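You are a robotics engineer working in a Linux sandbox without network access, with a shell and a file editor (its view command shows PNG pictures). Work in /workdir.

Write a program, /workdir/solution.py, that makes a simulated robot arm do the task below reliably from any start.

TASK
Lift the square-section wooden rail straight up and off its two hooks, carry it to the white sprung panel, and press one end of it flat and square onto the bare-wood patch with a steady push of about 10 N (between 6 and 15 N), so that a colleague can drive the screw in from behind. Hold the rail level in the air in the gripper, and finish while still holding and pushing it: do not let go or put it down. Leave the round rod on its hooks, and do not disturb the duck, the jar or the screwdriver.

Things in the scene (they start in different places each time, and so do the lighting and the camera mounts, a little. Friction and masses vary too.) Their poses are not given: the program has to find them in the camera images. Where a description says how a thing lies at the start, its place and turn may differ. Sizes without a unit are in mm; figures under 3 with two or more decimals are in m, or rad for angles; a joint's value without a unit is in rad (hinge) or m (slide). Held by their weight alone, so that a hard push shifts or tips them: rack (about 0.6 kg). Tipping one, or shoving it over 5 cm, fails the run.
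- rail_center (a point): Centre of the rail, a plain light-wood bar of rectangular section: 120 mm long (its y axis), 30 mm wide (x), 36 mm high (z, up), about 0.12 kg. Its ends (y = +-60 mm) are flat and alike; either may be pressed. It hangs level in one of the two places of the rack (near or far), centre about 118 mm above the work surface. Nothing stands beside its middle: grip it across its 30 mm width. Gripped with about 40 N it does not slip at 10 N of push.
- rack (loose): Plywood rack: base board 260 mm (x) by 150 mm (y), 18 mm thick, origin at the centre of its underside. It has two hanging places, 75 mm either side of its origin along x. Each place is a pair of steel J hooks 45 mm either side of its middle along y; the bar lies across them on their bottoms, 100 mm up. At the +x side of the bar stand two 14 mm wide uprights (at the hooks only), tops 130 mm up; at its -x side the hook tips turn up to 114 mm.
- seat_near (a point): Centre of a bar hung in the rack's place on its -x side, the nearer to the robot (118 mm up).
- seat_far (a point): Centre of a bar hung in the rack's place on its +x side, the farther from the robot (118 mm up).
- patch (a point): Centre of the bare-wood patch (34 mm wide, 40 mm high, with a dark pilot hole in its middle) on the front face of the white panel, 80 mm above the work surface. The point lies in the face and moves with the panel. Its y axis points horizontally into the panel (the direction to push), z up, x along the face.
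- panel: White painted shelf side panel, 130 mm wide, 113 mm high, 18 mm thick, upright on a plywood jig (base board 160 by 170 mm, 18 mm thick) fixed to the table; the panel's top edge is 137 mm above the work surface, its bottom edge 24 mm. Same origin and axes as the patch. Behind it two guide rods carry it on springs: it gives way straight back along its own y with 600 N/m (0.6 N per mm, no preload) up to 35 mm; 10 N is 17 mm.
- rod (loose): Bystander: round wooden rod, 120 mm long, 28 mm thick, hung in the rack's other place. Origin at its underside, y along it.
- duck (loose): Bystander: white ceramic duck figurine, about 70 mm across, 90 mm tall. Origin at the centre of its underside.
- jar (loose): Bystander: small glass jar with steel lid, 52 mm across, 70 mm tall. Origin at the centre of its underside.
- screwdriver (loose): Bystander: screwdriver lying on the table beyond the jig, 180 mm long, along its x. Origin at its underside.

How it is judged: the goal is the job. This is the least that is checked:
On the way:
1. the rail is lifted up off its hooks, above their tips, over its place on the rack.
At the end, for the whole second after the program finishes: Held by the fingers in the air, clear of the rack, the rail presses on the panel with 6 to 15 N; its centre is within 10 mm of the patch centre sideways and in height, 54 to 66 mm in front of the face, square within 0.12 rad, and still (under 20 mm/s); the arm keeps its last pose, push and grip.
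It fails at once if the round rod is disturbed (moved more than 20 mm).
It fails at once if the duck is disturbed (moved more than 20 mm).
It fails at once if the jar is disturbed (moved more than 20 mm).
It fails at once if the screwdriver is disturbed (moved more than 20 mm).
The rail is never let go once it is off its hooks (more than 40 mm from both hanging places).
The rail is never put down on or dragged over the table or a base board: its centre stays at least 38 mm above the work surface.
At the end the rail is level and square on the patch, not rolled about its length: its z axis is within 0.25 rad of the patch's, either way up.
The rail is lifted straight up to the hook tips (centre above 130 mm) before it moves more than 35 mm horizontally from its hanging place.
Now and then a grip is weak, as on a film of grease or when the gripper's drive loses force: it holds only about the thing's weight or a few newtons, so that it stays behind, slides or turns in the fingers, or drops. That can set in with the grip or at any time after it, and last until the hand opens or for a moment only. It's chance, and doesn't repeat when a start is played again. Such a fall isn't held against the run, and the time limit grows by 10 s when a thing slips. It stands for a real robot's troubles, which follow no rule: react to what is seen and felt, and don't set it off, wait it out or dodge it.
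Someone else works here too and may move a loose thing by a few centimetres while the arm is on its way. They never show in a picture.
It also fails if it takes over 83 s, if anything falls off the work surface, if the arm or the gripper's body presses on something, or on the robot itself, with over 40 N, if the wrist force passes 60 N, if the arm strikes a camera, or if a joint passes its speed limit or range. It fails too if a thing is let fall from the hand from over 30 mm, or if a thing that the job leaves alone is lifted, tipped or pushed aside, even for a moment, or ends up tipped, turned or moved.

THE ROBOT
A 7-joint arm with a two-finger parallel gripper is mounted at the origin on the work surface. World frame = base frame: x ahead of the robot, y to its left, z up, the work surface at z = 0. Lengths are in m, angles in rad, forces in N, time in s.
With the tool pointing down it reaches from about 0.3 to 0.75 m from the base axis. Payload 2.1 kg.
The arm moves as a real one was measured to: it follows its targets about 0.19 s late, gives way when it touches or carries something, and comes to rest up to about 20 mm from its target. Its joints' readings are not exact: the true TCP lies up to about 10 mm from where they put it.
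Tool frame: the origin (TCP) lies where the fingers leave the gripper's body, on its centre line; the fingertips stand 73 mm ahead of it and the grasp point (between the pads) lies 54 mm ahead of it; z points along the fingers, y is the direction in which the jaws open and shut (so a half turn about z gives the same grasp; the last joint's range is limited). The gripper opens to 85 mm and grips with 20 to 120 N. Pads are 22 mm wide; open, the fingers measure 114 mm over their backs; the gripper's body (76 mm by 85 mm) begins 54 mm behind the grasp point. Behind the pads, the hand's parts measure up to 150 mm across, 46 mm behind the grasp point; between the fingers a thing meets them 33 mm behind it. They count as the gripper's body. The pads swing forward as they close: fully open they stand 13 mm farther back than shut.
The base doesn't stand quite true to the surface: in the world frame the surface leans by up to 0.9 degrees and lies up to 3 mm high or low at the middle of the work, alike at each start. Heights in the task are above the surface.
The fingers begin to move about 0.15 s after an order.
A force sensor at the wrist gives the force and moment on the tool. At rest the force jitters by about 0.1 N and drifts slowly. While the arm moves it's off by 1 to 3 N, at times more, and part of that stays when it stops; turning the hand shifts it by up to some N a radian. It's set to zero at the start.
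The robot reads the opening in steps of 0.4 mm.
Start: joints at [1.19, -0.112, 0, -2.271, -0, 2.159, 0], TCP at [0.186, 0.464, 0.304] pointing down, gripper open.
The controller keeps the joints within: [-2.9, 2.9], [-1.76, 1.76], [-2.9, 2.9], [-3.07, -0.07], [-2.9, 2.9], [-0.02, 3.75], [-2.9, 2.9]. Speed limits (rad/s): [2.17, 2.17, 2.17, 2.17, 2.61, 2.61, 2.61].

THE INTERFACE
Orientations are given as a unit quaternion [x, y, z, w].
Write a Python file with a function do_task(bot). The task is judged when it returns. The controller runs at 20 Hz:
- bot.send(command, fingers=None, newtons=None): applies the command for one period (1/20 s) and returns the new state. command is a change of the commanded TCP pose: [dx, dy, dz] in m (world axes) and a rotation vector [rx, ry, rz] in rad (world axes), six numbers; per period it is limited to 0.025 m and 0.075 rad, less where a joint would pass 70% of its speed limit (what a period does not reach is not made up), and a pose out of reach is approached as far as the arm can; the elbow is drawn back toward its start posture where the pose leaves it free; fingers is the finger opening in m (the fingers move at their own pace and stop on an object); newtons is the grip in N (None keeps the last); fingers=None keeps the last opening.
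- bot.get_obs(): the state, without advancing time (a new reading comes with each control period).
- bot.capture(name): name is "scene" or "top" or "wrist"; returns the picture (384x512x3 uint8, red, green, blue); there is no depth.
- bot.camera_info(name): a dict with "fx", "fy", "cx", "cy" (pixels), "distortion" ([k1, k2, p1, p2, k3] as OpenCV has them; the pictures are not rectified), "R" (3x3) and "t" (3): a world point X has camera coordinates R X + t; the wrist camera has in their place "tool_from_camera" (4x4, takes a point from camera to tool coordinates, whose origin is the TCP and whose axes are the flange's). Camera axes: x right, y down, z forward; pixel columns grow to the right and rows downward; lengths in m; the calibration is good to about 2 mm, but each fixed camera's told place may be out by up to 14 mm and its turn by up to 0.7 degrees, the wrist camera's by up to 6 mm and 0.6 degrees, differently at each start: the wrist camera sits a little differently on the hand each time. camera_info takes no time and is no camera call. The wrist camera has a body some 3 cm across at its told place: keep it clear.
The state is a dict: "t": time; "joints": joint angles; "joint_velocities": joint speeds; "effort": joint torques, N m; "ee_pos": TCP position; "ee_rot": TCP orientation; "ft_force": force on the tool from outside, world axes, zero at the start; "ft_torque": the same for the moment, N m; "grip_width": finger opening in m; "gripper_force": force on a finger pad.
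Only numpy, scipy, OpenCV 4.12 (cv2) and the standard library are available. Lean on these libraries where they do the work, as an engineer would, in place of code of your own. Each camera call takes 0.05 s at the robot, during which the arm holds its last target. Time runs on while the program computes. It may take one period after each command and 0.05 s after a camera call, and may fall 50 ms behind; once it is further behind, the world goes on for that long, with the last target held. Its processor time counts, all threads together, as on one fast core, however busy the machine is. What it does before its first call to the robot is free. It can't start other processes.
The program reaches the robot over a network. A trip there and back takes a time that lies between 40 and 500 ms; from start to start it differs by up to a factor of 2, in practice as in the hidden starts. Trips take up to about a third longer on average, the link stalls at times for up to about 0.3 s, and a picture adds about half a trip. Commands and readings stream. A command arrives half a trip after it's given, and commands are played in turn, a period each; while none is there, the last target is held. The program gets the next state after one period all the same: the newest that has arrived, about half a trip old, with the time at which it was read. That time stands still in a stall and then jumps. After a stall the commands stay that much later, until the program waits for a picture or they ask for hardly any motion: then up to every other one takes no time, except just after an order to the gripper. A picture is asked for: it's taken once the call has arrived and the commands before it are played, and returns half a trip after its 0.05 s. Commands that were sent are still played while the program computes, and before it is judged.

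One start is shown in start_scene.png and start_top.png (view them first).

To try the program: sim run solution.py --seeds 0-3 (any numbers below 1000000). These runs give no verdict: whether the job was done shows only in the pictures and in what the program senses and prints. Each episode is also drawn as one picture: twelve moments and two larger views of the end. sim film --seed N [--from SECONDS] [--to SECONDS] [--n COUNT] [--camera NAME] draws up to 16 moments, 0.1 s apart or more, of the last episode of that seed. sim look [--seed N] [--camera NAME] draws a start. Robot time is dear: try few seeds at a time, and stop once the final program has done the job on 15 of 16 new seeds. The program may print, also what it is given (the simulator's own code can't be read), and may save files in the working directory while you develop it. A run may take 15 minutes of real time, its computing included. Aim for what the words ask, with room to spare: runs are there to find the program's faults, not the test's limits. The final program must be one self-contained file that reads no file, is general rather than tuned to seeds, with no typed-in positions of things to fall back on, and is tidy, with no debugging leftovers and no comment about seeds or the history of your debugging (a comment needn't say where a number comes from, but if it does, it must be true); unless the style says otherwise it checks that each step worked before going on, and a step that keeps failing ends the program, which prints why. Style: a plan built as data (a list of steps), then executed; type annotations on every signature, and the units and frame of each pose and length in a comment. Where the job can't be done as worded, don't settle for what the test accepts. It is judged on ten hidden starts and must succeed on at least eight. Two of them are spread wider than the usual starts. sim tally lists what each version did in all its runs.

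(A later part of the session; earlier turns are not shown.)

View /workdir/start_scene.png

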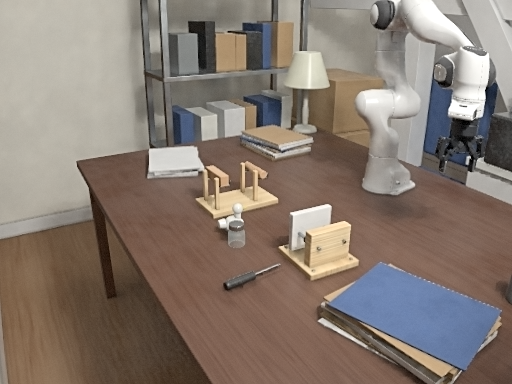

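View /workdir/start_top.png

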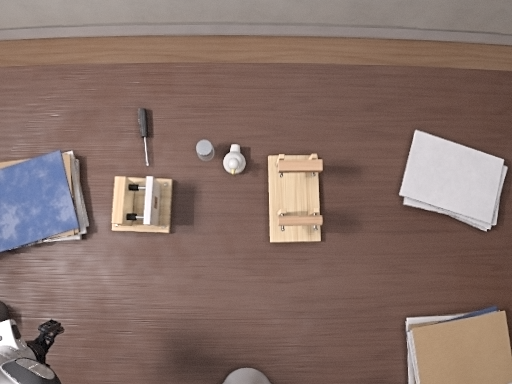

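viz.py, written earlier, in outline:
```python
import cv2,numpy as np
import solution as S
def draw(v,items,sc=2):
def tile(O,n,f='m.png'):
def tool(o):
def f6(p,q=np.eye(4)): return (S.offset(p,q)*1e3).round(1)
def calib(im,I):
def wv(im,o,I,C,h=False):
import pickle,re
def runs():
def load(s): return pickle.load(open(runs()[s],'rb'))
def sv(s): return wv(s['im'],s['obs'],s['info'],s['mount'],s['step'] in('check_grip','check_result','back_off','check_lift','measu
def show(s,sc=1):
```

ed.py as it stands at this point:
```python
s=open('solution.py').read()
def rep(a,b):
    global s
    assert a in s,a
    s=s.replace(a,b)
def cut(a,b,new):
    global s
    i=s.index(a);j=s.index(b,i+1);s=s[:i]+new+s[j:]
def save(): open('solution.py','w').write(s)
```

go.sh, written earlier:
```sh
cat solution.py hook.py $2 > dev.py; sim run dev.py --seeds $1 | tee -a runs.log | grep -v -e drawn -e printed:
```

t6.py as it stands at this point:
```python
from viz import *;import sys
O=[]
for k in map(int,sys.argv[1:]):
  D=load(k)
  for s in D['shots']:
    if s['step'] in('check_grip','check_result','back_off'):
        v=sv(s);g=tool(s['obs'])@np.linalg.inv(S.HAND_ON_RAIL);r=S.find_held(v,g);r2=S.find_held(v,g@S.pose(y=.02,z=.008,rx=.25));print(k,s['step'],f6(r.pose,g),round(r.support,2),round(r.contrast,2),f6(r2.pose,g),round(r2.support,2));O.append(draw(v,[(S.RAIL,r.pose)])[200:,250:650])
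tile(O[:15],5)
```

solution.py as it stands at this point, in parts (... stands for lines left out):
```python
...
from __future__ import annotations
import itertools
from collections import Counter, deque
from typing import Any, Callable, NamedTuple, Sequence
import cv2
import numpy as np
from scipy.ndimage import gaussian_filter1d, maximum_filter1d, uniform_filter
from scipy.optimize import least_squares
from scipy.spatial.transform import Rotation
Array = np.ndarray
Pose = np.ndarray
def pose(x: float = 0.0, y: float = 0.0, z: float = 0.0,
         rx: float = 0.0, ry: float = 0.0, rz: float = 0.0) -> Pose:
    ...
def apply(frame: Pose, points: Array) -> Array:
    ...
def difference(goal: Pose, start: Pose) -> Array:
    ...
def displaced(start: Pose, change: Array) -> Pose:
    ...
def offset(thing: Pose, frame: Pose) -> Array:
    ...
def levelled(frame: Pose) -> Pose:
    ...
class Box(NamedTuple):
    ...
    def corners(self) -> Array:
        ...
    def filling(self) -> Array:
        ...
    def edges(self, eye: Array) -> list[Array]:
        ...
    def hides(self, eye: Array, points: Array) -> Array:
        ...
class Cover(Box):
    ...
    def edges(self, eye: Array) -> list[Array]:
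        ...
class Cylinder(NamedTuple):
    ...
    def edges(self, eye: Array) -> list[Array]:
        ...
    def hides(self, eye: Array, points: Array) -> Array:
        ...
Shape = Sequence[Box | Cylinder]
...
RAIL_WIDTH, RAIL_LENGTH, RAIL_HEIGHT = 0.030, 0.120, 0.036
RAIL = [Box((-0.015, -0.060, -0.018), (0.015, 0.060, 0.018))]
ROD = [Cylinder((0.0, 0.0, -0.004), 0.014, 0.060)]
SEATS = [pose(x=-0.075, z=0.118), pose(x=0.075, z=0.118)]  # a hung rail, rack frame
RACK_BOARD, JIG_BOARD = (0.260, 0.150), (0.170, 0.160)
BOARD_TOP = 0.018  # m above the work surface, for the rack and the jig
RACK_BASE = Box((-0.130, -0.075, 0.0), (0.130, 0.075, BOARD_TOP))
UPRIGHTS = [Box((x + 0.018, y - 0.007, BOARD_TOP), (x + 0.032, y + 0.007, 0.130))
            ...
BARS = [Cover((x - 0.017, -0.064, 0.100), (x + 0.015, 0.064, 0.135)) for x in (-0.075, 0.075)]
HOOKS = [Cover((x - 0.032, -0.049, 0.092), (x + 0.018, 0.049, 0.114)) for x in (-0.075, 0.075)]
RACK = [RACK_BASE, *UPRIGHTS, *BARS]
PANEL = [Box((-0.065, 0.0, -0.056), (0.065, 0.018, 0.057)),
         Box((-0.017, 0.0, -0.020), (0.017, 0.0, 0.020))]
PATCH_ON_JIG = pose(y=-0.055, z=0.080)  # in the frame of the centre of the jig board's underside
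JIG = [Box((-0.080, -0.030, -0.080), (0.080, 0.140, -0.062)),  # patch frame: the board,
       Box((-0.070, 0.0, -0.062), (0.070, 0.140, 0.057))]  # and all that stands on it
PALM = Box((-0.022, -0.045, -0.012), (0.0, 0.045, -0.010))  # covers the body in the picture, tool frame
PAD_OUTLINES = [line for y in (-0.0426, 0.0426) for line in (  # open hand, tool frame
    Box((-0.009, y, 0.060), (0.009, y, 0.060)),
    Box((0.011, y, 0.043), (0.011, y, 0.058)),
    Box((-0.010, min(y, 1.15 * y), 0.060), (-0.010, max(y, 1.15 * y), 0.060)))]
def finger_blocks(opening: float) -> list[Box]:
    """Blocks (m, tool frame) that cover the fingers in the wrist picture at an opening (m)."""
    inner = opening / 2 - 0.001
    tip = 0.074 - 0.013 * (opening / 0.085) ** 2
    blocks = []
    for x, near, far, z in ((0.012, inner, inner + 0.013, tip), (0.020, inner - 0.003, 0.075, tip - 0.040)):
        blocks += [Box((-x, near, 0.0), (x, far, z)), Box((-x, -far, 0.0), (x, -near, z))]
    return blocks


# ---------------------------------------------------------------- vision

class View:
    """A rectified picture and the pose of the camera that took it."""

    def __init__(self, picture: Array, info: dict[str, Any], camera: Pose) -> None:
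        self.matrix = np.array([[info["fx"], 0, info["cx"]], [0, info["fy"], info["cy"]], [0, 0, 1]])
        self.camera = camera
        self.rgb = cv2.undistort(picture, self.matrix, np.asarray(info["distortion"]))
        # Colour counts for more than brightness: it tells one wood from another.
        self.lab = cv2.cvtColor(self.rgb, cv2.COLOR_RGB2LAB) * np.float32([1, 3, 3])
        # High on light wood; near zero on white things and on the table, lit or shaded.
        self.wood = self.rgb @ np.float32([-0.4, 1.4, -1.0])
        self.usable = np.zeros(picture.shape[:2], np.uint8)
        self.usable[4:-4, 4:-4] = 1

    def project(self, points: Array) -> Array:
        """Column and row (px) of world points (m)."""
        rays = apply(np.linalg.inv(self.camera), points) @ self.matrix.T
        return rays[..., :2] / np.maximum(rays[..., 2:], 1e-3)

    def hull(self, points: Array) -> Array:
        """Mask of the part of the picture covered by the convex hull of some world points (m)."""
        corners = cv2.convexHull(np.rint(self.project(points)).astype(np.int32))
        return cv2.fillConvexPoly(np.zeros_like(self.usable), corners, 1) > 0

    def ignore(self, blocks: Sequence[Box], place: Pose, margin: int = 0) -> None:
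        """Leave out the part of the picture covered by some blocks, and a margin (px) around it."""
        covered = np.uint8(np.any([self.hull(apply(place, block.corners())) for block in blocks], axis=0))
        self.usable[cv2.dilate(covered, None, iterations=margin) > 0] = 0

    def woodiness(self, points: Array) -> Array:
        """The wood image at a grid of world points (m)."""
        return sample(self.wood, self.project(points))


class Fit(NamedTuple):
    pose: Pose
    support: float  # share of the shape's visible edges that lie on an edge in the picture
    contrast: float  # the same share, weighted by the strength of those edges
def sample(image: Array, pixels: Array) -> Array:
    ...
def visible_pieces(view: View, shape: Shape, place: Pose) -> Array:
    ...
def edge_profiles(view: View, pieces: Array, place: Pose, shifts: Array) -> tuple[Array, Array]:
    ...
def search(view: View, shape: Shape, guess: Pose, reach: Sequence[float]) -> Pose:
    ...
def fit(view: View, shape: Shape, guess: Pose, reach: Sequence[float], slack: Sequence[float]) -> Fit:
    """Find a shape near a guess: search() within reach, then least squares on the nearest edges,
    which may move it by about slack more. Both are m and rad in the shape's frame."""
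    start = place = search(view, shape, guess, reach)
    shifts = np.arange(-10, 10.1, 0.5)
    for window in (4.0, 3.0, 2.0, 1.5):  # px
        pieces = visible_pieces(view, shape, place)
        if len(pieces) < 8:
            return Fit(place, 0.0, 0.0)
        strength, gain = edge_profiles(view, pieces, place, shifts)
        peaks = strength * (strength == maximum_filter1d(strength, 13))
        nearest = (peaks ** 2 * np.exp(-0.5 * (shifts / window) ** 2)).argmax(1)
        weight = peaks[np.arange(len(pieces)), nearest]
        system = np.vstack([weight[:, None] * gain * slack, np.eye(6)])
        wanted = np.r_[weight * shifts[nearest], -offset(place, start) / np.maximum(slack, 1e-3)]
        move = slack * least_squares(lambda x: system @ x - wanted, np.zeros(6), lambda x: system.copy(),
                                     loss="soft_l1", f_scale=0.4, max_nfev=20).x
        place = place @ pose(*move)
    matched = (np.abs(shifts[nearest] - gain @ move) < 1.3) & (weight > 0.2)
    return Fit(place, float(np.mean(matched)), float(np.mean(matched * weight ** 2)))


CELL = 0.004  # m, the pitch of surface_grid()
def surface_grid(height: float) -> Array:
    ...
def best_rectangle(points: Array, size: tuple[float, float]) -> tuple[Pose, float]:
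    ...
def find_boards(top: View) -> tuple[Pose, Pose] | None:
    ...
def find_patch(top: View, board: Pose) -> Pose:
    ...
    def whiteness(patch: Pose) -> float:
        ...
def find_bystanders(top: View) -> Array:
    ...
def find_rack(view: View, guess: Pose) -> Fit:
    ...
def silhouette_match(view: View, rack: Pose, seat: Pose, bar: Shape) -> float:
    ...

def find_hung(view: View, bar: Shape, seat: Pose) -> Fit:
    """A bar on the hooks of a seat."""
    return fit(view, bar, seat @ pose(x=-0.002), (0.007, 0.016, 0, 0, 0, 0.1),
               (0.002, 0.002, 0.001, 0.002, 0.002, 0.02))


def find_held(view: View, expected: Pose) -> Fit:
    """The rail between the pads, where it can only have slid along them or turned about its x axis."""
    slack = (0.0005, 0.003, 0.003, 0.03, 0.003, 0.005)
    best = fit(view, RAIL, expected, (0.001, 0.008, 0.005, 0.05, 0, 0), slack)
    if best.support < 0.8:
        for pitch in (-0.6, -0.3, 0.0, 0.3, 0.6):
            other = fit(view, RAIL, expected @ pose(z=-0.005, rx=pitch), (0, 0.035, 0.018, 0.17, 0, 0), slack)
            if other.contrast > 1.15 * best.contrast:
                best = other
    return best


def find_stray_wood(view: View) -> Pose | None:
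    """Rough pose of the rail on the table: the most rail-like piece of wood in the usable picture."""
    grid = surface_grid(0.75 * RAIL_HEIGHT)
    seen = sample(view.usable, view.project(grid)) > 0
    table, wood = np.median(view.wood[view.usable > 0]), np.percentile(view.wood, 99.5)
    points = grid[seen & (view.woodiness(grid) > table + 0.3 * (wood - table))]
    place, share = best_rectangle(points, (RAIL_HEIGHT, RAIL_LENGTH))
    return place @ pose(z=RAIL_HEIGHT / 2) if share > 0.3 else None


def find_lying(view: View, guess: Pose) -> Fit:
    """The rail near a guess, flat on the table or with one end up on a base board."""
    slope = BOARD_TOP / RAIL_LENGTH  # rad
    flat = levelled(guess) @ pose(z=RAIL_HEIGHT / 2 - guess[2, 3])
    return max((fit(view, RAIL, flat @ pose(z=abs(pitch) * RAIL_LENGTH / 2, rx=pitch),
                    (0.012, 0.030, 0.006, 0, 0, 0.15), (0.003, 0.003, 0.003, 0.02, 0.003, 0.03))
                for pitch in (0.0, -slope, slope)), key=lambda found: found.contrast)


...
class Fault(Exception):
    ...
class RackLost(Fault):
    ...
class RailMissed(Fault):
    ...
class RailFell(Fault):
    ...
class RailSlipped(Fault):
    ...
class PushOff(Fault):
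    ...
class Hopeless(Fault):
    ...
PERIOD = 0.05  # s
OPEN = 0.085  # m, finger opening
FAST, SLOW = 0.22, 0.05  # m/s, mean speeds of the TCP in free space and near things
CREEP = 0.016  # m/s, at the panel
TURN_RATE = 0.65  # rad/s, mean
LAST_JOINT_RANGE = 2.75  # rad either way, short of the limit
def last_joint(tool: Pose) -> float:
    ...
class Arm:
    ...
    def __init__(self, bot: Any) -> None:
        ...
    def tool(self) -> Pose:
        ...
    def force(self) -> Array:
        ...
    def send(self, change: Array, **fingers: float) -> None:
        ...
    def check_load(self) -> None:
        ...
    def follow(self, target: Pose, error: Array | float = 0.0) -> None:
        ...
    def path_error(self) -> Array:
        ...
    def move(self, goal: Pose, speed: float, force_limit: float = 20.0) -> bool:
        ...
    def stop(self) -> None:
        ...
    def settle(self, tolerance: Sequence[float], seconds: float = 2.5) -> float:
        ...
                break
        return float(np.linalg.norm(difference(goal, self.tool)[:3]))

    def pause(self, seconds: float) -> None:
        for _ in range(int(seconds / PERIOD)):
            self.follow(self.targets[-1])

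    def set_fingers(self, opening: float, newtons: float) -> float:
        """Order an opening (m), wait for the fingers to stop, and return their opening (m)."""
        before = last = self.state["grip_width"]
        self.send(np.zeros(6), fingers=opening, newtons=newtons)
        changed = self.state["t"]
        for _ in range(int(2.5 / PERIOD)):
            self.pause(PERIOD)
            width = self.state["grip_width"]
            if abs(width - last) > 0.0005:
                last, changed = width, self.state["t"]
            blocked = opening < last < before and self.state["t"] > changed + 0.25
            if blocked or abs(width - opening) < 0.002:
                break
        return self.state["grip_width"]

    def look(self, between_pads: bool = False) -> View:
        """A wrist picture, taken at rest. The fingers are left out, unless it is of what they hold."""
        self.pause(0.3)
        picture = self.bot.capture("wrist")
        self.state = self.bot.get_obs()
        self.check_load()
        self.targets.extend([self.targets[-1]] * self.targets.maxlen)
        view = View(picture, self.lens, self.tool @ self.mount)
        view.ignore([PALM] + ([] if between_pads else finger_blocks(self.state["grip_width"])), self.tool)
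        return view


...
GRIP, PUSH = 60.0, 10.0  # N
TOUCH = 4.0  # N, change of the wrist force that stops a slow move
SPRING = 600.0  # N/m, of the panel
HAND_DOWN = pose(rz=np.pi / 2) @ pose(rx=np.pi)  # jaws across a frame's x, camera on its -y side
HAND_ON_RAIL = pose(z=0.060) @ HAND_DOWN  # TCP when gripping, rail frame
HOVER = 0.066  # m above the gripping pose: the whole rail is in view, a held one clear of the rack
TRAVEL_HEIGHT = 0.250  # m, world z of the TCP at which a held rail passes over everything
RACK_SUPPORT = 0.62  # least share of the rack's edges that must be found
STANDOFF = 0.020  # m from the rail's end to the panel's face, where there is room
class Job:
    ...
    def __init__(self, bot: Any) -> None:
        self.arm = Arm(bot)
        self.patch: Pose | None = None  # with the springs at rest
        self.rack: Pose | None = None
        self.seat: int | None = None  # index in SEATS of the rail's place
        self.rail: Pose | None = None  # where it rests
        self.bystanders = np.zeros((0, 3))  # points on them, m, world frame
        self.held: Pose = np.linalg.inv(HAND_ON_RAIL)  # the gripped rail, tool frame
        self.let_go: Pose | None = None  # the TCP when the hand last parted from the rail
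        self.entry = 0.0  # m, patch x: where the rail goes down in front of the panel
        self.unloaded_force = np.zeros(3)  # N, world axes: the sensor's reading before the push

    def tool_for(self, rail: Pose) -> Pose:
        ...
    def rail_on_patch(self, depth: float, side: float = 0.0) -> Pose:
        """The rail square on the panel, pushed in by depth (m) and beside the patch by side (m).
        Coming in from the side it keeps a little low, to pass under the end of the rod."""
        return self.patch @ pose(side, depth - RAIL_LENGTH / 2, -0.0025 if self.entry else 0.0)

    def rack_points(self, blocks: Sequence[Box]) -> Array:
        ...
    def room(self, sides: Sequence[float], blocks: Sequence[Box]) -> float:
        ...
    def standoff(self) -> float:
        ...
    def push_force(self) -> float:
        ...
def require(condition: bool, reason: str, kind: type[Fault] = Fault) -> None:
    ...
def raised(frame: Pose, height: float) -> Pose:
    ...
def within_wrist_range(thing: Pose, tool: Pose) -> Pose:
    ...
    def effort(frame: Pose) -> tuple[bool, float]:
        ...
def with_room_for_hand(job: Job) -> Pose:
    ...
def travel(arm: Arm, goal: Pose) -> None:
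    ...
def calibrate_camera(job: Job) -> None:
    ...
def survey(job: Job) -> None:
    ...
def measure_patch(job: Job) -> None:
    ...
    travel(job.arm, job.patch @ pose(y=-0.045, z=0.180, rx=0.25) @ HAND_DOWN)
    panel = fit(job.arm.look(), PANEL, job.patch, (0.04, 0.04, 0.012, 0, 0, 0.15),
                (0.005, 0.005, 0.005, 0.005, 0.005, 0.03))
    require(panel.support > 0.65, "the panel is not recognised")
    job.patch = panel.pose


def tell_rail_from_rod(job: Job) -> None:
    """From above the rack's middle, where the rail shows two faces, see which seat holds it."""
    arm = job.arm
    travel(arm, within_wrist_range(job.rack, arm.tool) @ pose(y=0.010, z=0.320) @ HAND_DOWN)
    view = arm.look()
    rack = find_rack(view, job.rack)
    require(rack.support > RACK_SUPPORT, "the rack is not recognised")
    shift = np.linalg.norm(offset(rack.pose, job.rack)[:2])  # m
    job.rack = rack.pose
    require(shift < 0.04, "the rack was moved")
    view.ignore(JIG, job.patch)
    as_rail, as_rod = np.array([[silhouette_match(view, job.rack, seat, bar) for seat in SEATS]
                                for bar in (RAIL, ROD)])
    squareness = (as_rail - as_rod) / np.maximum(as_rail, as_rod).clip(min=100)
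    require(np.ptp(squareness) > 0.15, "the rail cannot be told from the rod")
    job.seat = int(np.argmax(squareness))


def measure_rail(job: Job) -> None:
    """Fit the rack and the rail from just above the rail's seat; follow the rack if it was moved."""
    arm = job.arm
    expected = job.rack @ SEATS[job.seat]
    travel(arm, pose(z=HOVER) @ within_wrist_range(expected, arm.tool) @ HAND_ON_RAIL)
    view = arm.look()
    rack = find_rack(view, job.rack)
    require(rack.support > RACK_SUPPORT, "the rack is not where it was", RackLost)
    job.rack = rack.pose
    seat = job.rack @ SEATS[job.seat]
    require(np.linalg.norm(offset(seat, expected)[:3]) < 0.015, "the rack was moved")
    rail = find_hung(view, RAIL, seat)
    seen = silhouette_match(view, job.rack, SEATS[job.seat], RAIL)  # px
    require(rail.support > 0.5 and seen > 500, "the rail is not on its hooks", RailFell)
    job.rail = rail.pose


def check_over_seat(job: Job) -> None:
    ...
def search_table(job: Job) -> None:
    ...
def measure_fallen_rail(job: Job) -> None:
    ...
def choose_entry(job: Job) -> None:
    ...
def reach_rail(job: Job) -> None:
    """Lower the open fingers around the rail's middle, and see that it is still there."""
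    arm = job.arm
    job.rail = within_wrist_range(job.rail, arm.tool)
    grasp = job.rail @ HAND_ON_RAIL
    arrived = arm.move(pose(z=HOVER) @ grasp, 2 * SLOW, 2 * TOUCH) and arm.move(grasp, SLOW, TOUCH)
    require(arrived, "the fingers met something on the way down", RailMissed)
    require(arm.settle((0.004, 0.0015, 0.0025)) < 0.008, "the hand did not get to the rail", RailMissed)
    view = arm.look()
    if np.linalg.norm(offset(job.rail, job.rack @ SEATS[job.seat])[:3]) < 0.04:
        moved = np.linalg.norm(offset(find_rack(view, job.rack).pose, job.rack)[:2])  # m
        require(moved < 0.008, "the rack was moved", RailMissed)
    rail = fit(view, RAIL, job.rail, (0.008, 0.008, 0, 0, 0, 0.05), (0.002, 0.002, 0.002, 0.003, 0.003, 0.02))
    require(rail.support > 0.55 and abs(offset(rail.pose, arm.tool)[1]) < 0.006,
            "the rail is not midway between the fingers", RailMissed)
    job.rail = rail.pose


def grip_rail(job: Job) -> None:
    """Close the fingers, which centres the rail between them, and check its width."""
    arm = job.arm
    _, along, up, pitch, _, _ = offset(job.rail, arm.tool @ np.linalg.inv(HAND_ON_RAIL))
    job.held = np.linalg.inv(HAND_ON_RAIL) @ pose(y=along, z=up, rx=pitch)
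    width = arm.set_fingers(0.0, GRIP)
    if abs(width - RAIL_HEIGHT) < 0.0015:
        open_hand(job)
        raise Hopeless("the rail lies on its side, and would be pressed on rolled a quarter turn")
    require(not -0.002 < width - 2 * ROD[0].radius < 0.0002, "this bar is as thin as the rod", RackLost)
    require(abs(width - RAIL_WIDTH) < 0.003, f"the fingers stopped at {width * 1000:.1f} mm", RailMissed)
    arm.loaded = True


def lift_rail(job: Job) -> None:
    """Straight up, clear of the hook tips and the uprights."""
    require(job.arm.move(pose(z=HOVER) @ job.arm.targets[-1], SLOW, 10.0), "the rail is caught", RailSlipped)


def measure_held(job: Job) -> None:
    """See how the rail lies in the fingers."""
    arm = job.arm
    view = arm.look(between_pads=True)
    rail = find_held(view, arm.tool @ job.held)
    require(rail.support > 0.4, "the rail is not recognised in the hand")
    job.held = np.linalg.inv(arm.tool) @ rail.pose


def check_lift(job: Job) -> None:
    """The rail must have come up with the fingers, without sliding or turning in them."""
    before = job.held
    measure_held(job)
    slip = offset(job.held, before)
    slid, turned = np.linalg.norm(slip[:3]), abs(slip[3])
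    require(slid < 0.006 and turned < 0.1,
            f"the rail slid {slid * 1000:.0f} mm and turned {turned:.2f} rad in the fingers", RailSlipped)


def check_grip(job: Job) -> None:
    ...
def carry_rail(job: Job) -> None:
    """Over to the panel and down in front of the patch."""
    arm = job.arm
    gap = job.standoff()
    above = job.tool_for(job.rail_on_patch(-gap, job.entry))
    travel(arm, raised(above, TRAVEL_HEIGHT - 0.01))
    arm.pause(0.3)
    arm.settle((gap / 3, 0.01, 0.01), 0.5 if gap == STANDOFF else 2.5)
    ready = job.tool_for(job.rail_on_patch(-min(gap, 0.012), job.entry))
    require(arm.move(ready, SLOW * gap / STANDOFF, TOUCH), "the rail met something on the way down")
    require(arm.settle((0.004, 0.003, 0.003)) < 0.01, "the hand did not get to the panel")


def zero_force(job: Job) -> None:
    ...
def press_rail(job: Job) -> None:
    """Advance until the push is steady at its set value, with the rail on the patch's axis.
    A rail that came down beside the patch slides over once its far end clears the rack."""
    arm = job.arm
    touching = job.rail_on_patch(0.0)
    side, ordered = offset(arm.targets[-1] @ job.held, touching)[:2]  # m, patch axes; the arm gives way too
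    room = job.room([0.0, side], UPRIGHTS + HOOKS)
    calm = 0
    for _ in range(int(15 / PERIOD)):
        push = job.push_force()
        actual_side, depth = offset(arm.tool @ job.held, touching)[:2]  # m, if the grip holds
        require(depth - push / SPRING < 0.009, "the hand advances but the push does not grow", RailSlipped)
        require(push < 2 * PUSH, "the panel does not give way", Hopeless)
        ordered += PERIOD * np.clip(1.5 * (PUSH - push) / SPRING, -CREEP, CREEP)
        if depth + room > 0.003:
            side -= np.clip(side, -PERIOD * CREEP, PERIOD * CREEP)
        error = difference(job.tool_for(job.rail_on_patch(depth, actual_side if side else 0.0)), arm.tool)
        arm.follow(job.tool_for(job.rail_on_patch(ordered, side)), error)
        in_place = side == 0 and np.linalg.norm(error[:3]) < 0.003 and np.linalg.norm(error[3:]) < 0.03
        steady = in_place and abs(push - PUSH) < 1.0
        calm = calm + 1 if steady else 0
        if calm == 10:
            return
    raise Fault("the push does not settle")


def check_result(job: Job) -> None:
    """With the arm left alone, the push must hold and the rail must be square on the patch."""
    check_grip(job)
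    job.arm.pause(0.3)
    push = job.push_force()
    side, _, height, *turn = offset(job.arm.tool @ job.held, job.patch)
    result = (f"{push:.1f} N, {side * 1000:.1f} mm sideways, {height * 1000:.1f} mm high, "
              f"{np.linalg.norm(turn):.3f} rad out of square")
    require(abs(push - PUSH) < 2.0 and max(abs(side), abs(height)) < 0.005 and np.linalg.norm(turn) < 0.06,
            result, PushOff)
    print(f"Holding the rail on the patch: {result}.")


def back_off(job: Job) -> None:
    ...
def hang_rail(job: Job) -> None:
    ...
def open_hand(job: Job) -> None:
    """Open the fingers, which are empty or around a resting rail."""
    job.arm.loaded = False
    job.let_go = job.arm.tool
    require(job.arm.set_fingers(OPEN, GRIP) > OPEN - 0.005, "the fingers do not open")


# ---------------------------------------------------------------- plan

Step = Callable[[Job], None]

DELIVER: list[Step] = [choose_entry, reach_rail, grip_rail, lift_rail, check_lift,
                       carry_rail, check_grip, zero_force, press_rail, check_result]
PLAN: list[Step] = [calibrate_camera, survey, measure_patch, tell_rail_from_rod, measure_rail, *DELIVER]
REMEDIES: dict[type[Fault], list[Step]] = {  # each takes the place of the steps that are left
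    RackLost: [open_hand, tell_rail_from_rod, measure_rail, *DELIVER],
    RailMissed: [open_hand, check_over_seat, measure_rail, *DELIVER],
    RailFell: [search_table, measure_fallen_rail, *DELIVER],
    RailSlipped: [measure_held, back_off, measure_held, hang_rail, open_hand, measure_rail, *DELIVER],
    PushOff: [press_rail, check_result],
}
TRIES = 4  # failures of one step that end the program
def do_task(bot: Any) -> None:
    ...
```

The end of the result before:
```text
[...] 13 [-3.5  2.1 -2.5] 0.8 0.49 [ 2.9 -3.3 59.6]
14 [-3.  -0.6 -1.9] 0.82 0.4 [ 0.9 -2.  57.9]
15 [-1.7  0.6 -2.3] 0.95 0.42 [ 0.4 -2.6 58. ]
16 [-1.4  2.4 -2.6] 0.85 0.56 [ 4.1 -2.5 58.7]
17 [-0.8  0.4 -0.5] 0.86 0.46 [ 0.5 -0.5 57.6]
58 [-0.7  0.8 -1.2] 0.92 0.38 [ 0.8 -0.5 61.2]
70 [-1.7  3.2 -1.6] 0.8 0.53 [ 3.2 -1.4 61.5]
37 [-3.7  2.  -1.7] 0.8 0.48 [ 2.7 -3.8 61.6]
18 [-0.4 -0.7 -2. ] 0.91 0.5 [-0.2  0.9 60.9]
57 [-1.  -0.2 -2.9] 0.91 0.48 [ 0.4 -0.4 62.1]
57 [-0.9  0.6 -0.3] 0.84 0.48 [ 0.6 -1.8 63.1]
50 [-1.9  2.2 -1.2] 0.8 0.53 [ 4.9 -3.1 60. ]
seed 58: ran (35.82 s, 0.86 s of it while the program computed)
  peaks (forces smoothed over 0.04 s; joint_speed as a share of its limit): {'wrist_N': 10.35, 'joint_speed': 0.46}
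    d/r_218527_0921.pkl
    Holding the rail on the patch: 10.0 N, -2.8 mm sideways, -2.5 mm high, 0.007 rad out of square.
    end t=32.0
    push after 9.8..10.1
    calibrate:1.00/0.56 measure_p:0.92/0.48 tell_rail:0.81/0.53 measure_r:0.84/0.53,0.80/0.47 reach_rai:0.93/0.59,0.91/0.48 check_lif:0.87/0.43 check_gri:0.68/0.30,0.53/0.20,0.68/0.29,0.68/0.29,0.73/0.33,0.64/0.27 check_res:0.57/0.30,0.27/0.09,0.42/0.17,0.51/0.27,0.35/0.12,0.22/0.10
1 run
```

```bash
cd /workdir; python3 -c "
from viz import *;from solution import *
for k in (0,7,10,11,13,17,37,50):
  print(k,[(s['step'][:11],float(np.abs(s['obs']['joint_velocities']).max().round(3))) for s in load(k)['shots'][2:6]])
D=load(58);j=D['shots'][-1]['job'];P=j['patch'];print(j['entry'])
for n,T,o in D['log'][::8]:
  if 20<o['t']:print(o['t'],f6(tool(o)@j['held'],P),o['ft_force'].round(1))
tile([show(s,2) for s in D['shots'][-4:-2]],2)"
```

View /workdir/m.png

```text
0 [('measure_pat', 0.064), ('tell_rail_f', 0.107), ('measure_rai', 0.057), ('reach_rail', 0.014)]
7 [('measure_pat', 0.054), ('tell_rail_f', 0.07), ('measure_rai', 0.023), ('reach_rail', 0.005)]
10 [('measure_pat', 0.034), ('tell_rail_f', 0.081), ('measure_rai', 0.069), ('reach_rail', 0.008)]
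11 [('measure_pat', 0.04), ('tell_rail_f', 0.04), ('measure_rai', 0.094), ('reach_rail', 0.006)]
13 [('measure_pat', 0.126), ('tell_rail_f', 0.088), ('measure_rai', 0.053), ('reach_rail', 0.024)]
17 [('measure_pat', 0.042), ('tell_rail_f', 0.016), ('measure_rai', 0.047), ('reach_rail', 0.008)]
37 [('measure_pat', 0.018), ('tell_rail_f', 0.103), ('measure_rai', 0.052), ('reach_rail', 0.009)]
50 [('measure_pat', 0.039), ('tell_rail_f', 0.032), ('measure_rai', 0.123), ('reach_rail', 0.012)]
0.04
20.175 [ 38.8 -78.5  88.6   2.    9.2   2.1] [-0.2  0.1 -1.1]
20.5667 [ 37.  -75.9  63.7   1.2  32.9  -3.4] [-0.   0.1 -1.1]
20.9917 [ 39.3 -74.1  30.4  -4.   32.7  -6.9] [ 0.5  0.6 -1.2]
21.4 [ 40.7 -73.1   6.8  -7.5  24.2  -6.6] [-0.2 -0.2 -1. ]
21.7667 [ 41.2 -73.1  -1.   -9.9  16.   -6.1] [ 0.1  0.3 -1.5]
22.95 [ 41.7 -73.7  -3.1 -14.4   5.4  -5.9] [ 0.2  0.3 -1.1]
23.4167 [ 41.7 -73.9  -3.1 -14.9   5.5  -5.9] [ 0.3  0.3 -1.1]
23.7917 [ 42.5 -70.9  -3.1 -15.3   4.6  -0.8] [-0.   0.2 -0.8]
24.2083 [ 43.5 -65.4  -3.8 -15.4   3.1   8.6] [-0.   0.2 -1.2]
24.6167 [ 44.1 -61.   -4.2 -15.5   2.2  12.1] [ 0.3 -0.3 -1.1]
24.95 [ 43.9 -58.9  -3.8 -15.6   1.1   7.7] [ 0.8 -1.7 -1.3]
25.3917 [ 43.7 -55.9  -2.6 -15.6  -0.1   0. ] [ 1.3 -3.3 -1.9]
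25.775 [ 43.6 -53.4  -1.8 -15.5  -0.8  -5.5] [ 1.6 -4.7 -2.1]
26.2 [ 43.5 -50.8  -1.1 -15.1  -1.1  -7.9] [ 2.2 -6.  -2.1]
26.6083 [ 43.6 -48.9  -1.  -13.8  -1.2  -7.4] [ 2.6 -7.1 -2.4]
27.0083 [ 43.6 -48.1  -1.  -12.8  -1.1  -7.6] [ 2.8 -7.6 -2.5]
27.3833 [ 43.4 -46.9  -1.1 -11.2  -2.9  -8.7] [ 4.  -7.7 -2.6]
27.7833 [ 40.2 -45.9   0.7 -10.   -8.3 -11.1] [ 4.5 -8.2 -1.5]
28.2 [ 34.2 -45.    2.3  -9.5  -9.1 -12.8] [ 4.8 -8.6 -1.3]
28.5833 [ 28.5 -44.5   2.6  -9.3  -6.9 -13.7] [ 4.6 -8.8 -1.1]
29.0083 [ 22.2 -44.1   2.   -9.2  -3.3 -14.7] [ 4.9 -8.8 -0.4]
29.3917 [ 16.3 -43.9   1.   -9.    0.3 -13.1] [ 5.  -8.4 -0.4]
29.7833 [  9.9 -43.8  -0.4  -7.7   3.7 -10.5] [ 4.8 -8.6 -0.3]
30.125 [  4.8 -43.8  -1.6  -6.5   5.3  -8. ] [ 5.2 -9.  -0.9]
30.5917 [  0.7 -43.8  -2.5  -5.8   3.5  -4.3] [ 5.  -8.7 -0.8]
30.975 [ -1.3 -43.9  -2.7  -5.9   1.   -1.4] [ 4.9 -8.6 -1.4]
32.05 [ -2.8 -44.1  -2.5  -6.4  -1.    0.6] [ 5.1 -8.5 -1.7]
32.4667 [ -2.8 -44.1  -2.5  -6.5  -1.    0.6] [ 5.1 -8.6 -1.7]
32.8917 [ -2.8 -44.1  -2.5  -6.5  -1.1   0.6] [ 5.1 -8.6 -1.8]
33.2083 [ -2.8 -44.2  -2.5  -6.5  -1.1   0.6] [ 5.2 -8.6 -1.8]
```

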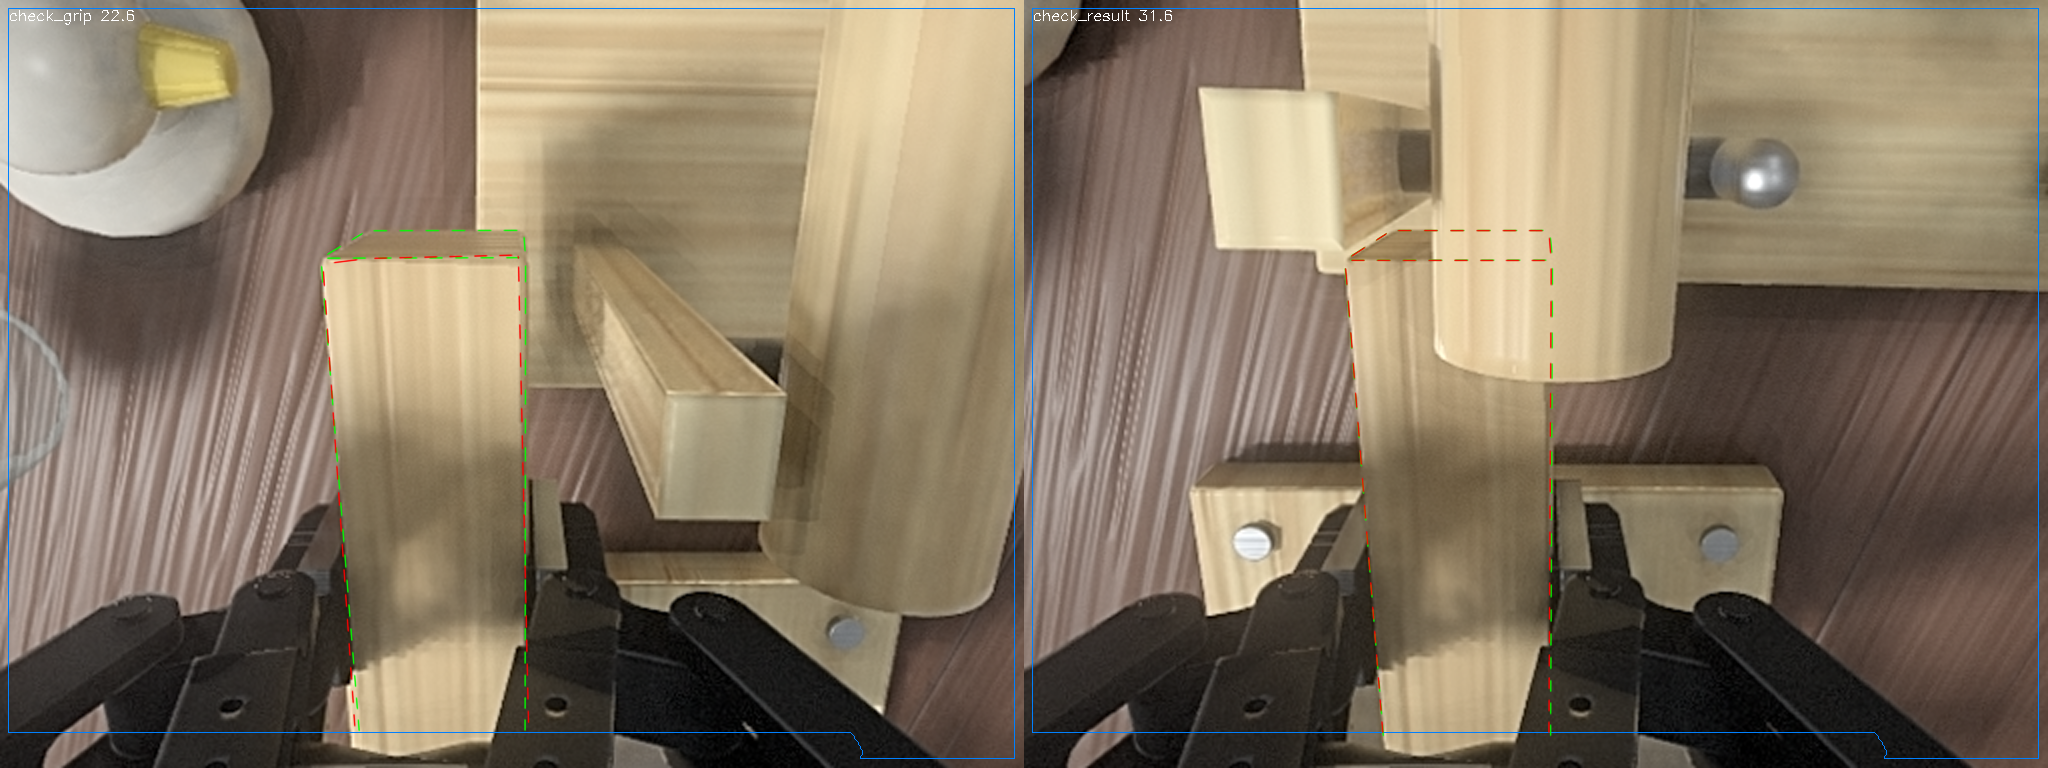

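```bash
cd /workdir; python3 - <<'E'
from ed import *
rep("    contrast: float  # the same share, weighted by the strength of those edges","    evidence: float  # for ranking fits: the strength of the edges found, less a toll for each looked for")
rep("float(np.mean(matched * weight ** 2))","float(np.sum(matched * weight ** 2 - 0.15))")
rep("other.contrast > 1.15 * best.contrast","other.evidence > best.evidence + 2.0");rep("found.contrast","found.evidence")
rep('''        self.pause(0.3)
        picture''','''        self.come_to_rest()
        picture''')
rep('''    def set_fingers''','''    def come_to_rest(self) -> None:
        self.pause(0.3)
        for _ in range(int(1.2 / PERIOD)):
            if np.abs(self.state["joint_velocities"]).max() < 0.06:  # rad/s
                break
            self.pause(PERIOD)

    def set_fingers''')
rep("    arm.pause(0.3)\n    arm.settle((gap","    arm.come_to_rest()\n    arm.settle((gap")
rep("0.5 if gap == STANDOFF else 2.5)","0.3 if gap == STANDOFF else 2.5)")
rep("-0.0025 if self.entry","-0.0035 if self.entry")
rep('''    require(rail.support > 0.55 and abs(offset(rail.pose, arm.tool)[1]) < 0.006,
            "the rail is not midway between the fingers", RailMissed)
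    job.rail = rail.pose
''','''    aside = offset(rail.pose, arm.tool)[1]  # m, tool y
    require(rail.support > 0.55 and abs(aside) < 0.010, "the rail is not between the fingers", RailMissed)
    job.rail = rail.pose
    if abs(aside) > 0.002:
        arm.move(grasp @ pose(y=offset(rail.pose, grasp)[1]), SLOW)
        arm.settle((0.004, 0.0015, 0.003), 1.5)
''')
rep("arm.settle((0.004, 0.0015, 0.0025))","arm.settle((0.004, 0.002, 0.0025))")
rep("and max(abs(side), abs(height)) < 0.005 and","and abs(side) < 0.004 and abs(height) < 0.0055 and")
save()
E
cat > t6.py <<'E'
from viz import *;import sys
from multiprocessing import Pool
def one(k):
  D=load(k);out=[]
  for s in D['shots']:
    if s['step'] in('check_grip','check_result','back_off','check_lift','measure_held'):
        v=sv(s);g=tool(s['obs'])@np.linalg.inv(S.HAND_ON_RAIL);r=S.find_held(v,g);bad=[]
        for p in (dict(y=.02),dict(y=-.02),dict(z=.014),dict(y=.012,z=.008,rx=.25),dict(rx=-.4)):
            d=f6(S.find_held(v,r.pose@S.pose(**p)).pose,r.pose)
            if max(abs(d[1:3]))>3 or abs(d[3])>50: bad.append((p,d[1:4].tolist()))
        out.append(f"{k} {s['step']} {f6(r.pose,g)[1:4]} {r.support:.2f} {r.evidence:.0f} {bad}")
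  return '\n'.join(out)
cv2.setNumThreads(0)
print('\n'.join(Pool(4).map(one,list(runs()))))
E
OMP_NUM_THREADS=1 python3 t6.py
```

```text
0 check_grip [ -0.   -0.5 -19.1] 0.81 18 [({'y': 0.02}, [-2.6, -2.0, -84.8]), ({'y': -0.02}, [-22.1, -0.0, 5.8]), ({'z': 0.014}, [-2.7, -1.9, -85.1]), ({'rx': -0.4}, [-22.0, 0.1, 3.6])]
0 check_grip [ -0.2   0.2 -20.2] 0.92 25 []
0 check_result [ -0.3   0.1 -22.2] 0.92 24 []
7 check_grip [ -2.1  -2.  -32.2] 0.89 19 [({'y': -0.02}, [-15.6, -0.0, 15.0]), ({'rx': -0.4}, [-15.4, -0.0, 3.3])]
7 check_grip [ -2.3  -1.1 -31. ] 0.89 22 []
7 check_result [ -2.4  -0.9 -32.1] 0.89 22 []
1 check_grip [-14.6   2.1  46.3] 0.74 19 [({'y': 0.02}, [19.1, -1.3, -28.0])]
1 check_grip [4.7 0.7 1.6] 0.81 15 []
1 back_off [  4.7   1.5 -12.1] 0.73 10 []
1 check_grip [ 2.   1.9 18.8] 0.81 17 [({'y': -0.02}, [-19.9, -0.4, -21.3]), ({'z': 0.014}, [-19.9, 0.1, -17.5]), ({'rx': -0.4}, [-19.9, -0.2, -19.2])]
1 check_grip [2.4 0.6 8.4] 0.69 12 []
1 check_result [ 2.4  0.6 13. ] 0.74 13 []
1 back_off [  2.4   0.9 -10.7] 0.74 12 []
10 check_grip [-22.    1.  -14.4] 0.78 18 [({'y': 0.02}, [19.1, -1.5, -58.7]), ({'y': -0.02}, [-9.2, -0.3, 12.4])]
10 check_grip [ -1.5   0.3 -27.1] 0.91 24 []
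10 check_result [ -1.5   0.3 -30.2] 0.89 21 []
11 check_grip [  0.9  -1.  -18.2] 0.84 17 [({'y': -0.02}, [-24.2, 0.1, 10.6])]
11 check_grip [  0.6   0.1 -19.2] 0.88 20 []
11 check_result [  0.5   0.3 -21.6] 0.88 20 []
12 check_grip [  0.8  -1.5 -24.6] 0.83 15 [({'y': -0.02}, [-17.7, -0.6, -5.7]), ({'z': 0.014}, [-7.5, -1.1, -75.5])]
12 check_grip [ 0.7 -1.  -0.1] 0.70 11 [({'y': 0.02}, [-7.9, -6.9, -841.8])]
12 check_result [ 0.6 -0.9 -7.4] 0.69 11 [({'y': -0.02}, [-19.9, 0.1, -22.8])]
13 check_grip [ 2.9 -2.5 -5.8] 0.88 15 [({'y': 0.02}, [-4.3, 0.9, 54.1]), ({'y': -0.02}, [-21.1, -0.3, 39.6]), ({'z': 0.014}, [-21.1, -0.3, 43.8]), ({'y': 0.012, 'z': 0.008, 'rx': 0.25}, [-4.3, 1.0, 54.4]), ({'rx': -0.4}, [-21.6, -0.3, 8.2])]
13 check_grip [ 2.6 -1.4  3.4] 0.87 16 [({'y': 0.012, 'z': 0.008, 'rx': 0.25}, [2.6, 10.0, 197.7])]
13 check_result [ 2.5 -1.3  1. ] 0.92 18 []
14 check_grip [ 1.2  1.1 -9.5] 0.88 15 [({'y': -0.02}, [-16.5, 0.1, -22.1]), ({'rx': -0.4}, [-17.1, -0.0, 14.3])]
14 check_grip [0.8 2.1 7.1] 0.88 16 []
14 check_result [0.6 2.1 6.2] 0.90 16 [({'rx': -0.4}, [0.8, -1.4, -66.5])]
15 check_grip [  0.3   0.8 -21. ] 0.82 19 [({'y': 0.02}, [-14.7, -0.2, -66.4]), ({'y': -0.02}, [-15.8, 0.0, 0.7]), ({'z': 0.014}, [-15.8, 0.0, 0.6]), ({'y': 0.012, 'z': 0.008, 'rx': 0.25}, [-14.7, -0.6, -68.9]), ({'rx': -0.4}, [-15.9, 0.1, 7.0])]
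15 check_grip [ 0.1 -3.7 -7.9] 0.59 6 [({'y': 0.02}, [7.7, -0.7, -103.0]), ({'y': -0.02}, [-12.2, 1.0, -106.3])]
15 check_result [ 0.  -3.9 -9.6] 0.65 9 [({'y': -0.02}, [-21.5, 0.8, -43.9]), ({'y': 0.012, 'z': 0.008, 'rx': 0.25}, [6.6, -1.2, -93.7])]
16 check_grip [3.9 2.  7.2] 0.82 15 [({'y': -0.02}, [-23.3, -0.1, 0.8]), ({'z': 0.014}, [-2.0, -2.4, -76.5])]
16 check_grip [ 4.4  0.1 11.6] 0.73 10 []
16 check_result [4.1 0.8 9.8] 0.80 11 []
17 check_grip [  0.5   1.2 -21.1] 0.80 17 [({'y': -0.02}, [-14.2, 0.2, 23.2]), ({'z': 0.014}, [-14.2, 0.4, 23.2]), ({'y': 0.012, 'z': 0.008, 'rx': 0.25}, [-14.2, 0.3, 23.6]), ({'rx': -0.4}, [-14.2, 0.2, 23.1])]
17 check_grip [  0.3   1.6 -18.4] 0.84 19 []
17 check_result [  0.2   1.7 -21.5] 0.89 20 []
58 check_lift [0.6 0.4 5.7] 0.87 15 [({'y': 0.02}, [-12.5, 0.2, 21.2]), ({'y': -0.02}, [-12.5, 0.2, 24.2]), ({'z': 0.014}, [-12.3, 0.1, 14.2]), ({'y': 0.012, 'z': 0.008, 'rx': 0.25}, [-12.3, 0.3, 14.0]), ({'rx': -0.4}, [-12.5, 0.2, 23.5])]
58 check_grip [ 0.6 -0.6  2.7] 0.68 8 [({'y': 0.012, 'z': 0.008, 'rx': 0.25}, [3.9, 1.2, 83.5]), ({'rx': -0.4}, [3.9, 1.3, 84.0])]
58 check_result [ 0.5  0.7 -6.2] 0.58 8 [({'y': 0.02}, [25.7, 0.1, 3.5]), ({'y': -0.02}, [-17.6, -0.3, -22.0]), ({'y': 0.012, 'z': 0.008, 'rx': 0.25}, [3.2, 10.8, 245.3])]
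70 check_lift [ 3.1 -2.2  1. ] 0.89 17 [({'y': -0.02}, [-16.5, -0.3, 3.8]), ({'z': 0.014}, [-16.5, -0.4, 5.2])]
70 check_grip [  3.   -1.9 -11.7] 0.84 22 []
70 check_result [  3.   -2.  -18.3] 0.85 21 []
37 check_lift [  2.3  -2.5 -26.6] 0.78 16 [({'y': -0.02}, [-17.8, -0.2, 33.9]), ({'z': 0.014}, [-17.7, 0.1, 30.4]), ({'rx': -0.4}, [-17.6, -0.2, 20.7])]
37 check_grip [  2.2  -2.3 -25.2] 0.86 16 [({'y': -0.02}, [-17.4, -0.0, 5.5])]
37 check_result [  2.1  -2.6 -32.2] 0.86 16 [({'y': -0.02}, [-15.2, 0.1, 9.0])]
18 check_lift [ -0.1  -2.  -19.1] 0.90 19 [({'y': -0.02}, [-18.8, 0.1, 26.3])]
18 check_grip [-0.4 -1.1  4.7] 0.88 14 [({'y': 0.02}, [8.8, -1.2, -47.6]), ({'y': -0.02}, [-25.1, 0.3, -22.8]), ({'y': 0.012, 'z': 0.008, 'rx': 0.25}, [8.1, -0.1, 14.2])]
18 check_result [-0.6 -1.2 -0.9] 0.92 15 [({'y': 0.02}, [8.5, -1.1, -38.2]), ({'y': -0.02}, [-27.4, -0.0, -8.9])]
57 check_lift [  0.4  -3.3 -19.1] 0.85 20 [({'y': -0.02}, [-13.0, -0.8, -48.4]), ({'z': 0.014}, [-13.0, -0.8, -48.1])]
57 check_grip [  0.3  -3.1 -24. ] 0.89 22 []
57 measure_held [  0.3  -3.3 -26.9] 0.93 22 []
57 measure_held [  0.4  -3.2 -24.3] 0.89 22 []
57 check_lift [  0.6  -4.6 -18.7] 0.82 19 [({'y': -0.02}, [-13.4, -0.5, -52.4]), ({'z': 0.014}, [-13.4, -0.5, -52.7])]
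57 check_grip [  0.6  -4.1 -16.2] 0.85 21 []
57 check_result [  0.5  -4.4 -20.1] 0.91 22 []
50 check_lift [ 4.7  0.6 -0.7] 0.92 20 [({'y': -0.02}, [-18.8, -0.1, 19.1]), ({'z': 0.014}, [-18.8, -0.1, 20.5]), ({'rx': -0.4}, [-18.7, -0.0, 17.2])]
50 check_lift [  0.6  -1.2 -11.4] 0.87 24 []
50 check_grip [  0.6  -1.1 -13.6] 0.89 24 []
50 check_result [  0.4  -1.2 -20.2] 0.89 24 []
```

```bash
cd /workdir; python3 - <<'E'
from ed import *
cut('def find_held','def find_stray','''def find_held(view: View, expected: Pose, pushed: bool) -> Fit:
    """The rail between the pads. It may have sunk or turned about its x axis,
    and if it was pushed it may have slid back; but that takes clearly better evidence."""
    hue = view.wood / (view.rgb[..., 1] + 10.0)
    not_wood = hue < 0.45 * np.percentile(hue[view.hull(apply(expected, RAIL[0].corners()))], 70)

    def merit(rail: Fit) -> float:
        return rail.evidence - not_wood[view.hull(apply(rail.pose, RAIL[0].corners()))].sum() / 300

    slack = (0.0005, 0.003, 0.003, 0.03, 0.003, 0.005)
    unmoved = fit(view, RAIL, expected, (0.001, 0.004, 0.004, 0.04, 0, 0), slack)
    back = 0.018 if pushed else 0.0  # m, half the slide that is looked for
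    slipped = max((fit(view, RAIL, expected @ pose(y=-back, z=-0.009, rx=pitch),
                       (0, back + 0.004 + 0.01 * abs(pitch), 0.014, 0.17, 0, 0), slack)
                   for pitch in (-0.6, -0.3, 0.0, 0.3, 0.6)), key=merit)
    return slipped if merit(slipped) > merit(unmoved) + 3.0 else unmoved


''')
rep("find_held(view, arm.tool @ job.held)","find_held(view, arm.tool @ job.held, job.pushed)")
rep("        self.entry = 0.0","        self.pushed = False  # whether the rail has been pressed on the panel in this grip\n        self.entry = 0.0")
rep("    arm.loaded = True\n","    arm.loaded, job.pushed = True, False\n")
rep("    touching = job.rail_on_patch(0.0)\n","    job.pushed = True\n    touching = job.rail_on_patch(0.0)\n")
save()
E
cat > t6.py <<'E'
from viz import *;import sys
from multiprocessing import Pool
def one(k):
  D=load(k);out=[]
  for s in D['shots']:
    if s['step'] in('check_grip','check_result','back_off','check_lift','measure_held'):
        P=s['step'] not in('check_grip','check_lift')
        v=sv(s);g=tool(s['obs'])@np.linalg.inv(S.HAND_ON_RAIL);r=S.find_held(v,g,P);bad=[]
        for p in ((dict(y=.02),dict(y=.01),dict(y=.03),dict(y=.012,z=.008,rx=.2)) if P else (dict(z=.014),dict(z=.008,rx=.25),dict(rx=-.4))):
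            d=f6(S.find_held(v,r.pose@S.pose(**p),P).pose,r.pose)
            if max(abs(d[1:3]))>3 or abs(d[3])>50: bad.append((p,d[1:4].tolist()))
        d=f6(r.pose,g)[1:4]
        if bad or max(abs(d/[5,5,40]))>1: out.append(f"{k} {s['step']} {d} {r.support:.2f} {r.evidence:.0f} {bad}\n")
  return ''.join(out)
cv2.setNumThreads(0)
print(''.join(Pool(4).map(one,list(map(int,sys.argv[1:])) or list(runs()))))
E
OMP_NUM_THREADS=1 python3 t6.py
```

```text
10 check_grip [ -3.   -0.8 -74.1] 0.76 16 [({'z': 0.014}, [-1.0, 1.5, 64.6])]
12 check_result [ 0.7 -1.5 -3.3] 0.72 11 [({'y': 0.01}, [5.9, 0.1, -10.3])]
15 check_result [-0.  -3.5 -5.3] 0.68 10 [({'y': 0.01}, [6.1, -0.1, -40.5])]
17 check_grip [  0.5   1.2 -19.1] 0.75 16 [({'rx': -0.4}, [-14.2, 0.3, 24.1])]
58 check_lift [0.6 0.2 4.7] 0.87 15 [({'rx': -0.4}, [-12.5, 0.4, 24.4])]
58 check_grip [ 0.6 -0.6  2.7] 0.68 8 [({'z': 0.014}, [3.2, 2.1, 114.0]), ({'z': 0.008, 'rx': 0.25}, [3.8, 0.9, 83.2]), ({'rx': -0.4}, [3.8, 1.4, 81.0])]
18 check_grip [ -0.2  -1.3 -12.5] 0.88 15 [({'z': 0.008, 'rx': 0.25}, [8.1, 0.2, 22.4])]
18 check_result [-0.6 -1.2 -2.6] 0.92 15 [({'y': 0.01}, [8.2, -0.1, -5.2]), ({'y': 0.012, 'z': 0.008, 'rx': 0.2}, [8.3, 0.0, -1.6])]
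57 check_lift [  0.6  -4.6 -18.1] 0.82 19 [({'z': 0.008, 'rx': 0.25}, [-3.8, 0.4, 29.2])]
```

```bash
cd /workdir; python3 - <<'E'
from ed import *
rep("(0.001, 0.004, 0.004, 0.04, 0, 0), slack)","(0.001, 0.003, 0.003, 0.02, 0, 0), slack)");rep("slack = (0.0005, 0.003, 0.003, 0.03, 0.003, 0.005)","slack = (0.0005, 0.003, 0.003, 0.015, 0.003, 0.005)")
save()
E
sed 's/carry_rail/lift_rail/g; s/AT=22/AT=1/; s/AT+6/AT+22/' inj_drop.py > inj_stay.py
cat >> inj_stay.py <<'E'
def INJECT(n,job):
    _n['i'+n]+=1
    if n=='tell_rail_from_rod' and _n['i'+n]==1: job.rack=job.rack@pose(.03,.03,rz=.1)
    if n=='measure_rail' and _n['i'+n]==1: job.rack=job.rack@pose(-.035,.025,rz=-.1)
E
cat > inj_panel.py <<'E'
_n=Counter()
LAST_JOINT_RANGE=1.9
def TAMPER(c,k):
    global LAST_JOINT_RANGE
    _n[_cur[0]]+=1
    if _cur[0]=='check_grip' and _n[_cur[0]]==1: k=dict(fingers=0.036); LAST_JOINT_RANGE=2.75
    if _cur[0]=='check_grip' and _n[_cur[0]]==5: k=dict(fingers=0.0)
    return c,k
E
sh go.sh 46 inj_stay.py; sh go.sh 45 inj_panel.py
```

```text
seed 46: stopped at 0.53 s: the program stopped with an error, or used up its computing time (0.53 s)
  peaks (forces smoothed over 0.04 s; joint_speed as a share of its limit): {'wrist_N': 0.04, 'joint_speed': 0.0}
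    Traceback (most recent call last):
      File "/workdir/dev.py", line 1016, in do_task
        _do(b); print('end t=%.1f'%bot.get_obs()['t']); _cur[0]='after'; j=_job[0]
        ~~~^^^
      File "/workdir/dev.py", line 977, in do_task
        step(job)
        ~~~~^^^^^
      File "/workdir/dev.py", line 994, in g
        try: f(job)
             ~^^^^^
      File "/workdir/dev.py", line 683, in calibrate_camera
        pads = fit(view, PAD_OUTLINES, pose(), (0.008, 0.008, 0.008, 0, 0, 0), (0.003, 0.003, 0.003, 0, 0, 0.002))
      File "/workdir/dev.py", line 1002, in fit
        r=_fit(v,sh,*a); D['shots'][-1]['fits'].append(([(type(p).__name__,tuple(p)) for p in sh],r.pose,r.support,r.contrast)); return r
                                                                                                                   ^^^^^^^^^^
    AttributeError: 'Fit' object has no attribute 'contrast'
    d/r_219346_4165.pkl
1 run
seed 45: stopped at 0.60 s: the program stopped with an error, or used up its computing time (0.6 s)
  peaks (forces smoothed over 0.04 s; joint_speed as a share of its limit): {'wrist_N': 0.04, 'joint_speed': 0.0}
    Traceback (most recent call last):
      File "/workdir/dev.py", line 1016, in do_task
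        _do(b); print('end t=%.1f'%bot.get_obs()['t']); _cur[0]='after'; j=_job[0]
        ~~~^^^
      File "/workdir/dev.py", line 977, in do_task
        step(job)
        ~~~~^^^^^
      File "/workdir/dev.py", line 994, in g
        try: f(job)
             ~^^^^^
      File "/workdir/dev.py", line 683, in calibrate_camera
        pads = fit(view, PAD_OUTLINES, pose(), (0.008, 0.008, 0.008, 0, 0, 0), (0.003, 0.003, 0.003, 0, 0, 0.002))
      File "/workdir/dev.py", line 1002, in fit
        r=_fit(v,sh,*a); D['shots'][-1]['fits'].append(([(type(p).__name__,tuple(p)) for p in sh],r.pose,r.support,r.contrast)); return r
                                                                                                                   ^^^^^^^^^^
    AttributeError: 'Fit' object has no attribute 'contrast'
    d/r_219348_0388.pkl
1 run
```

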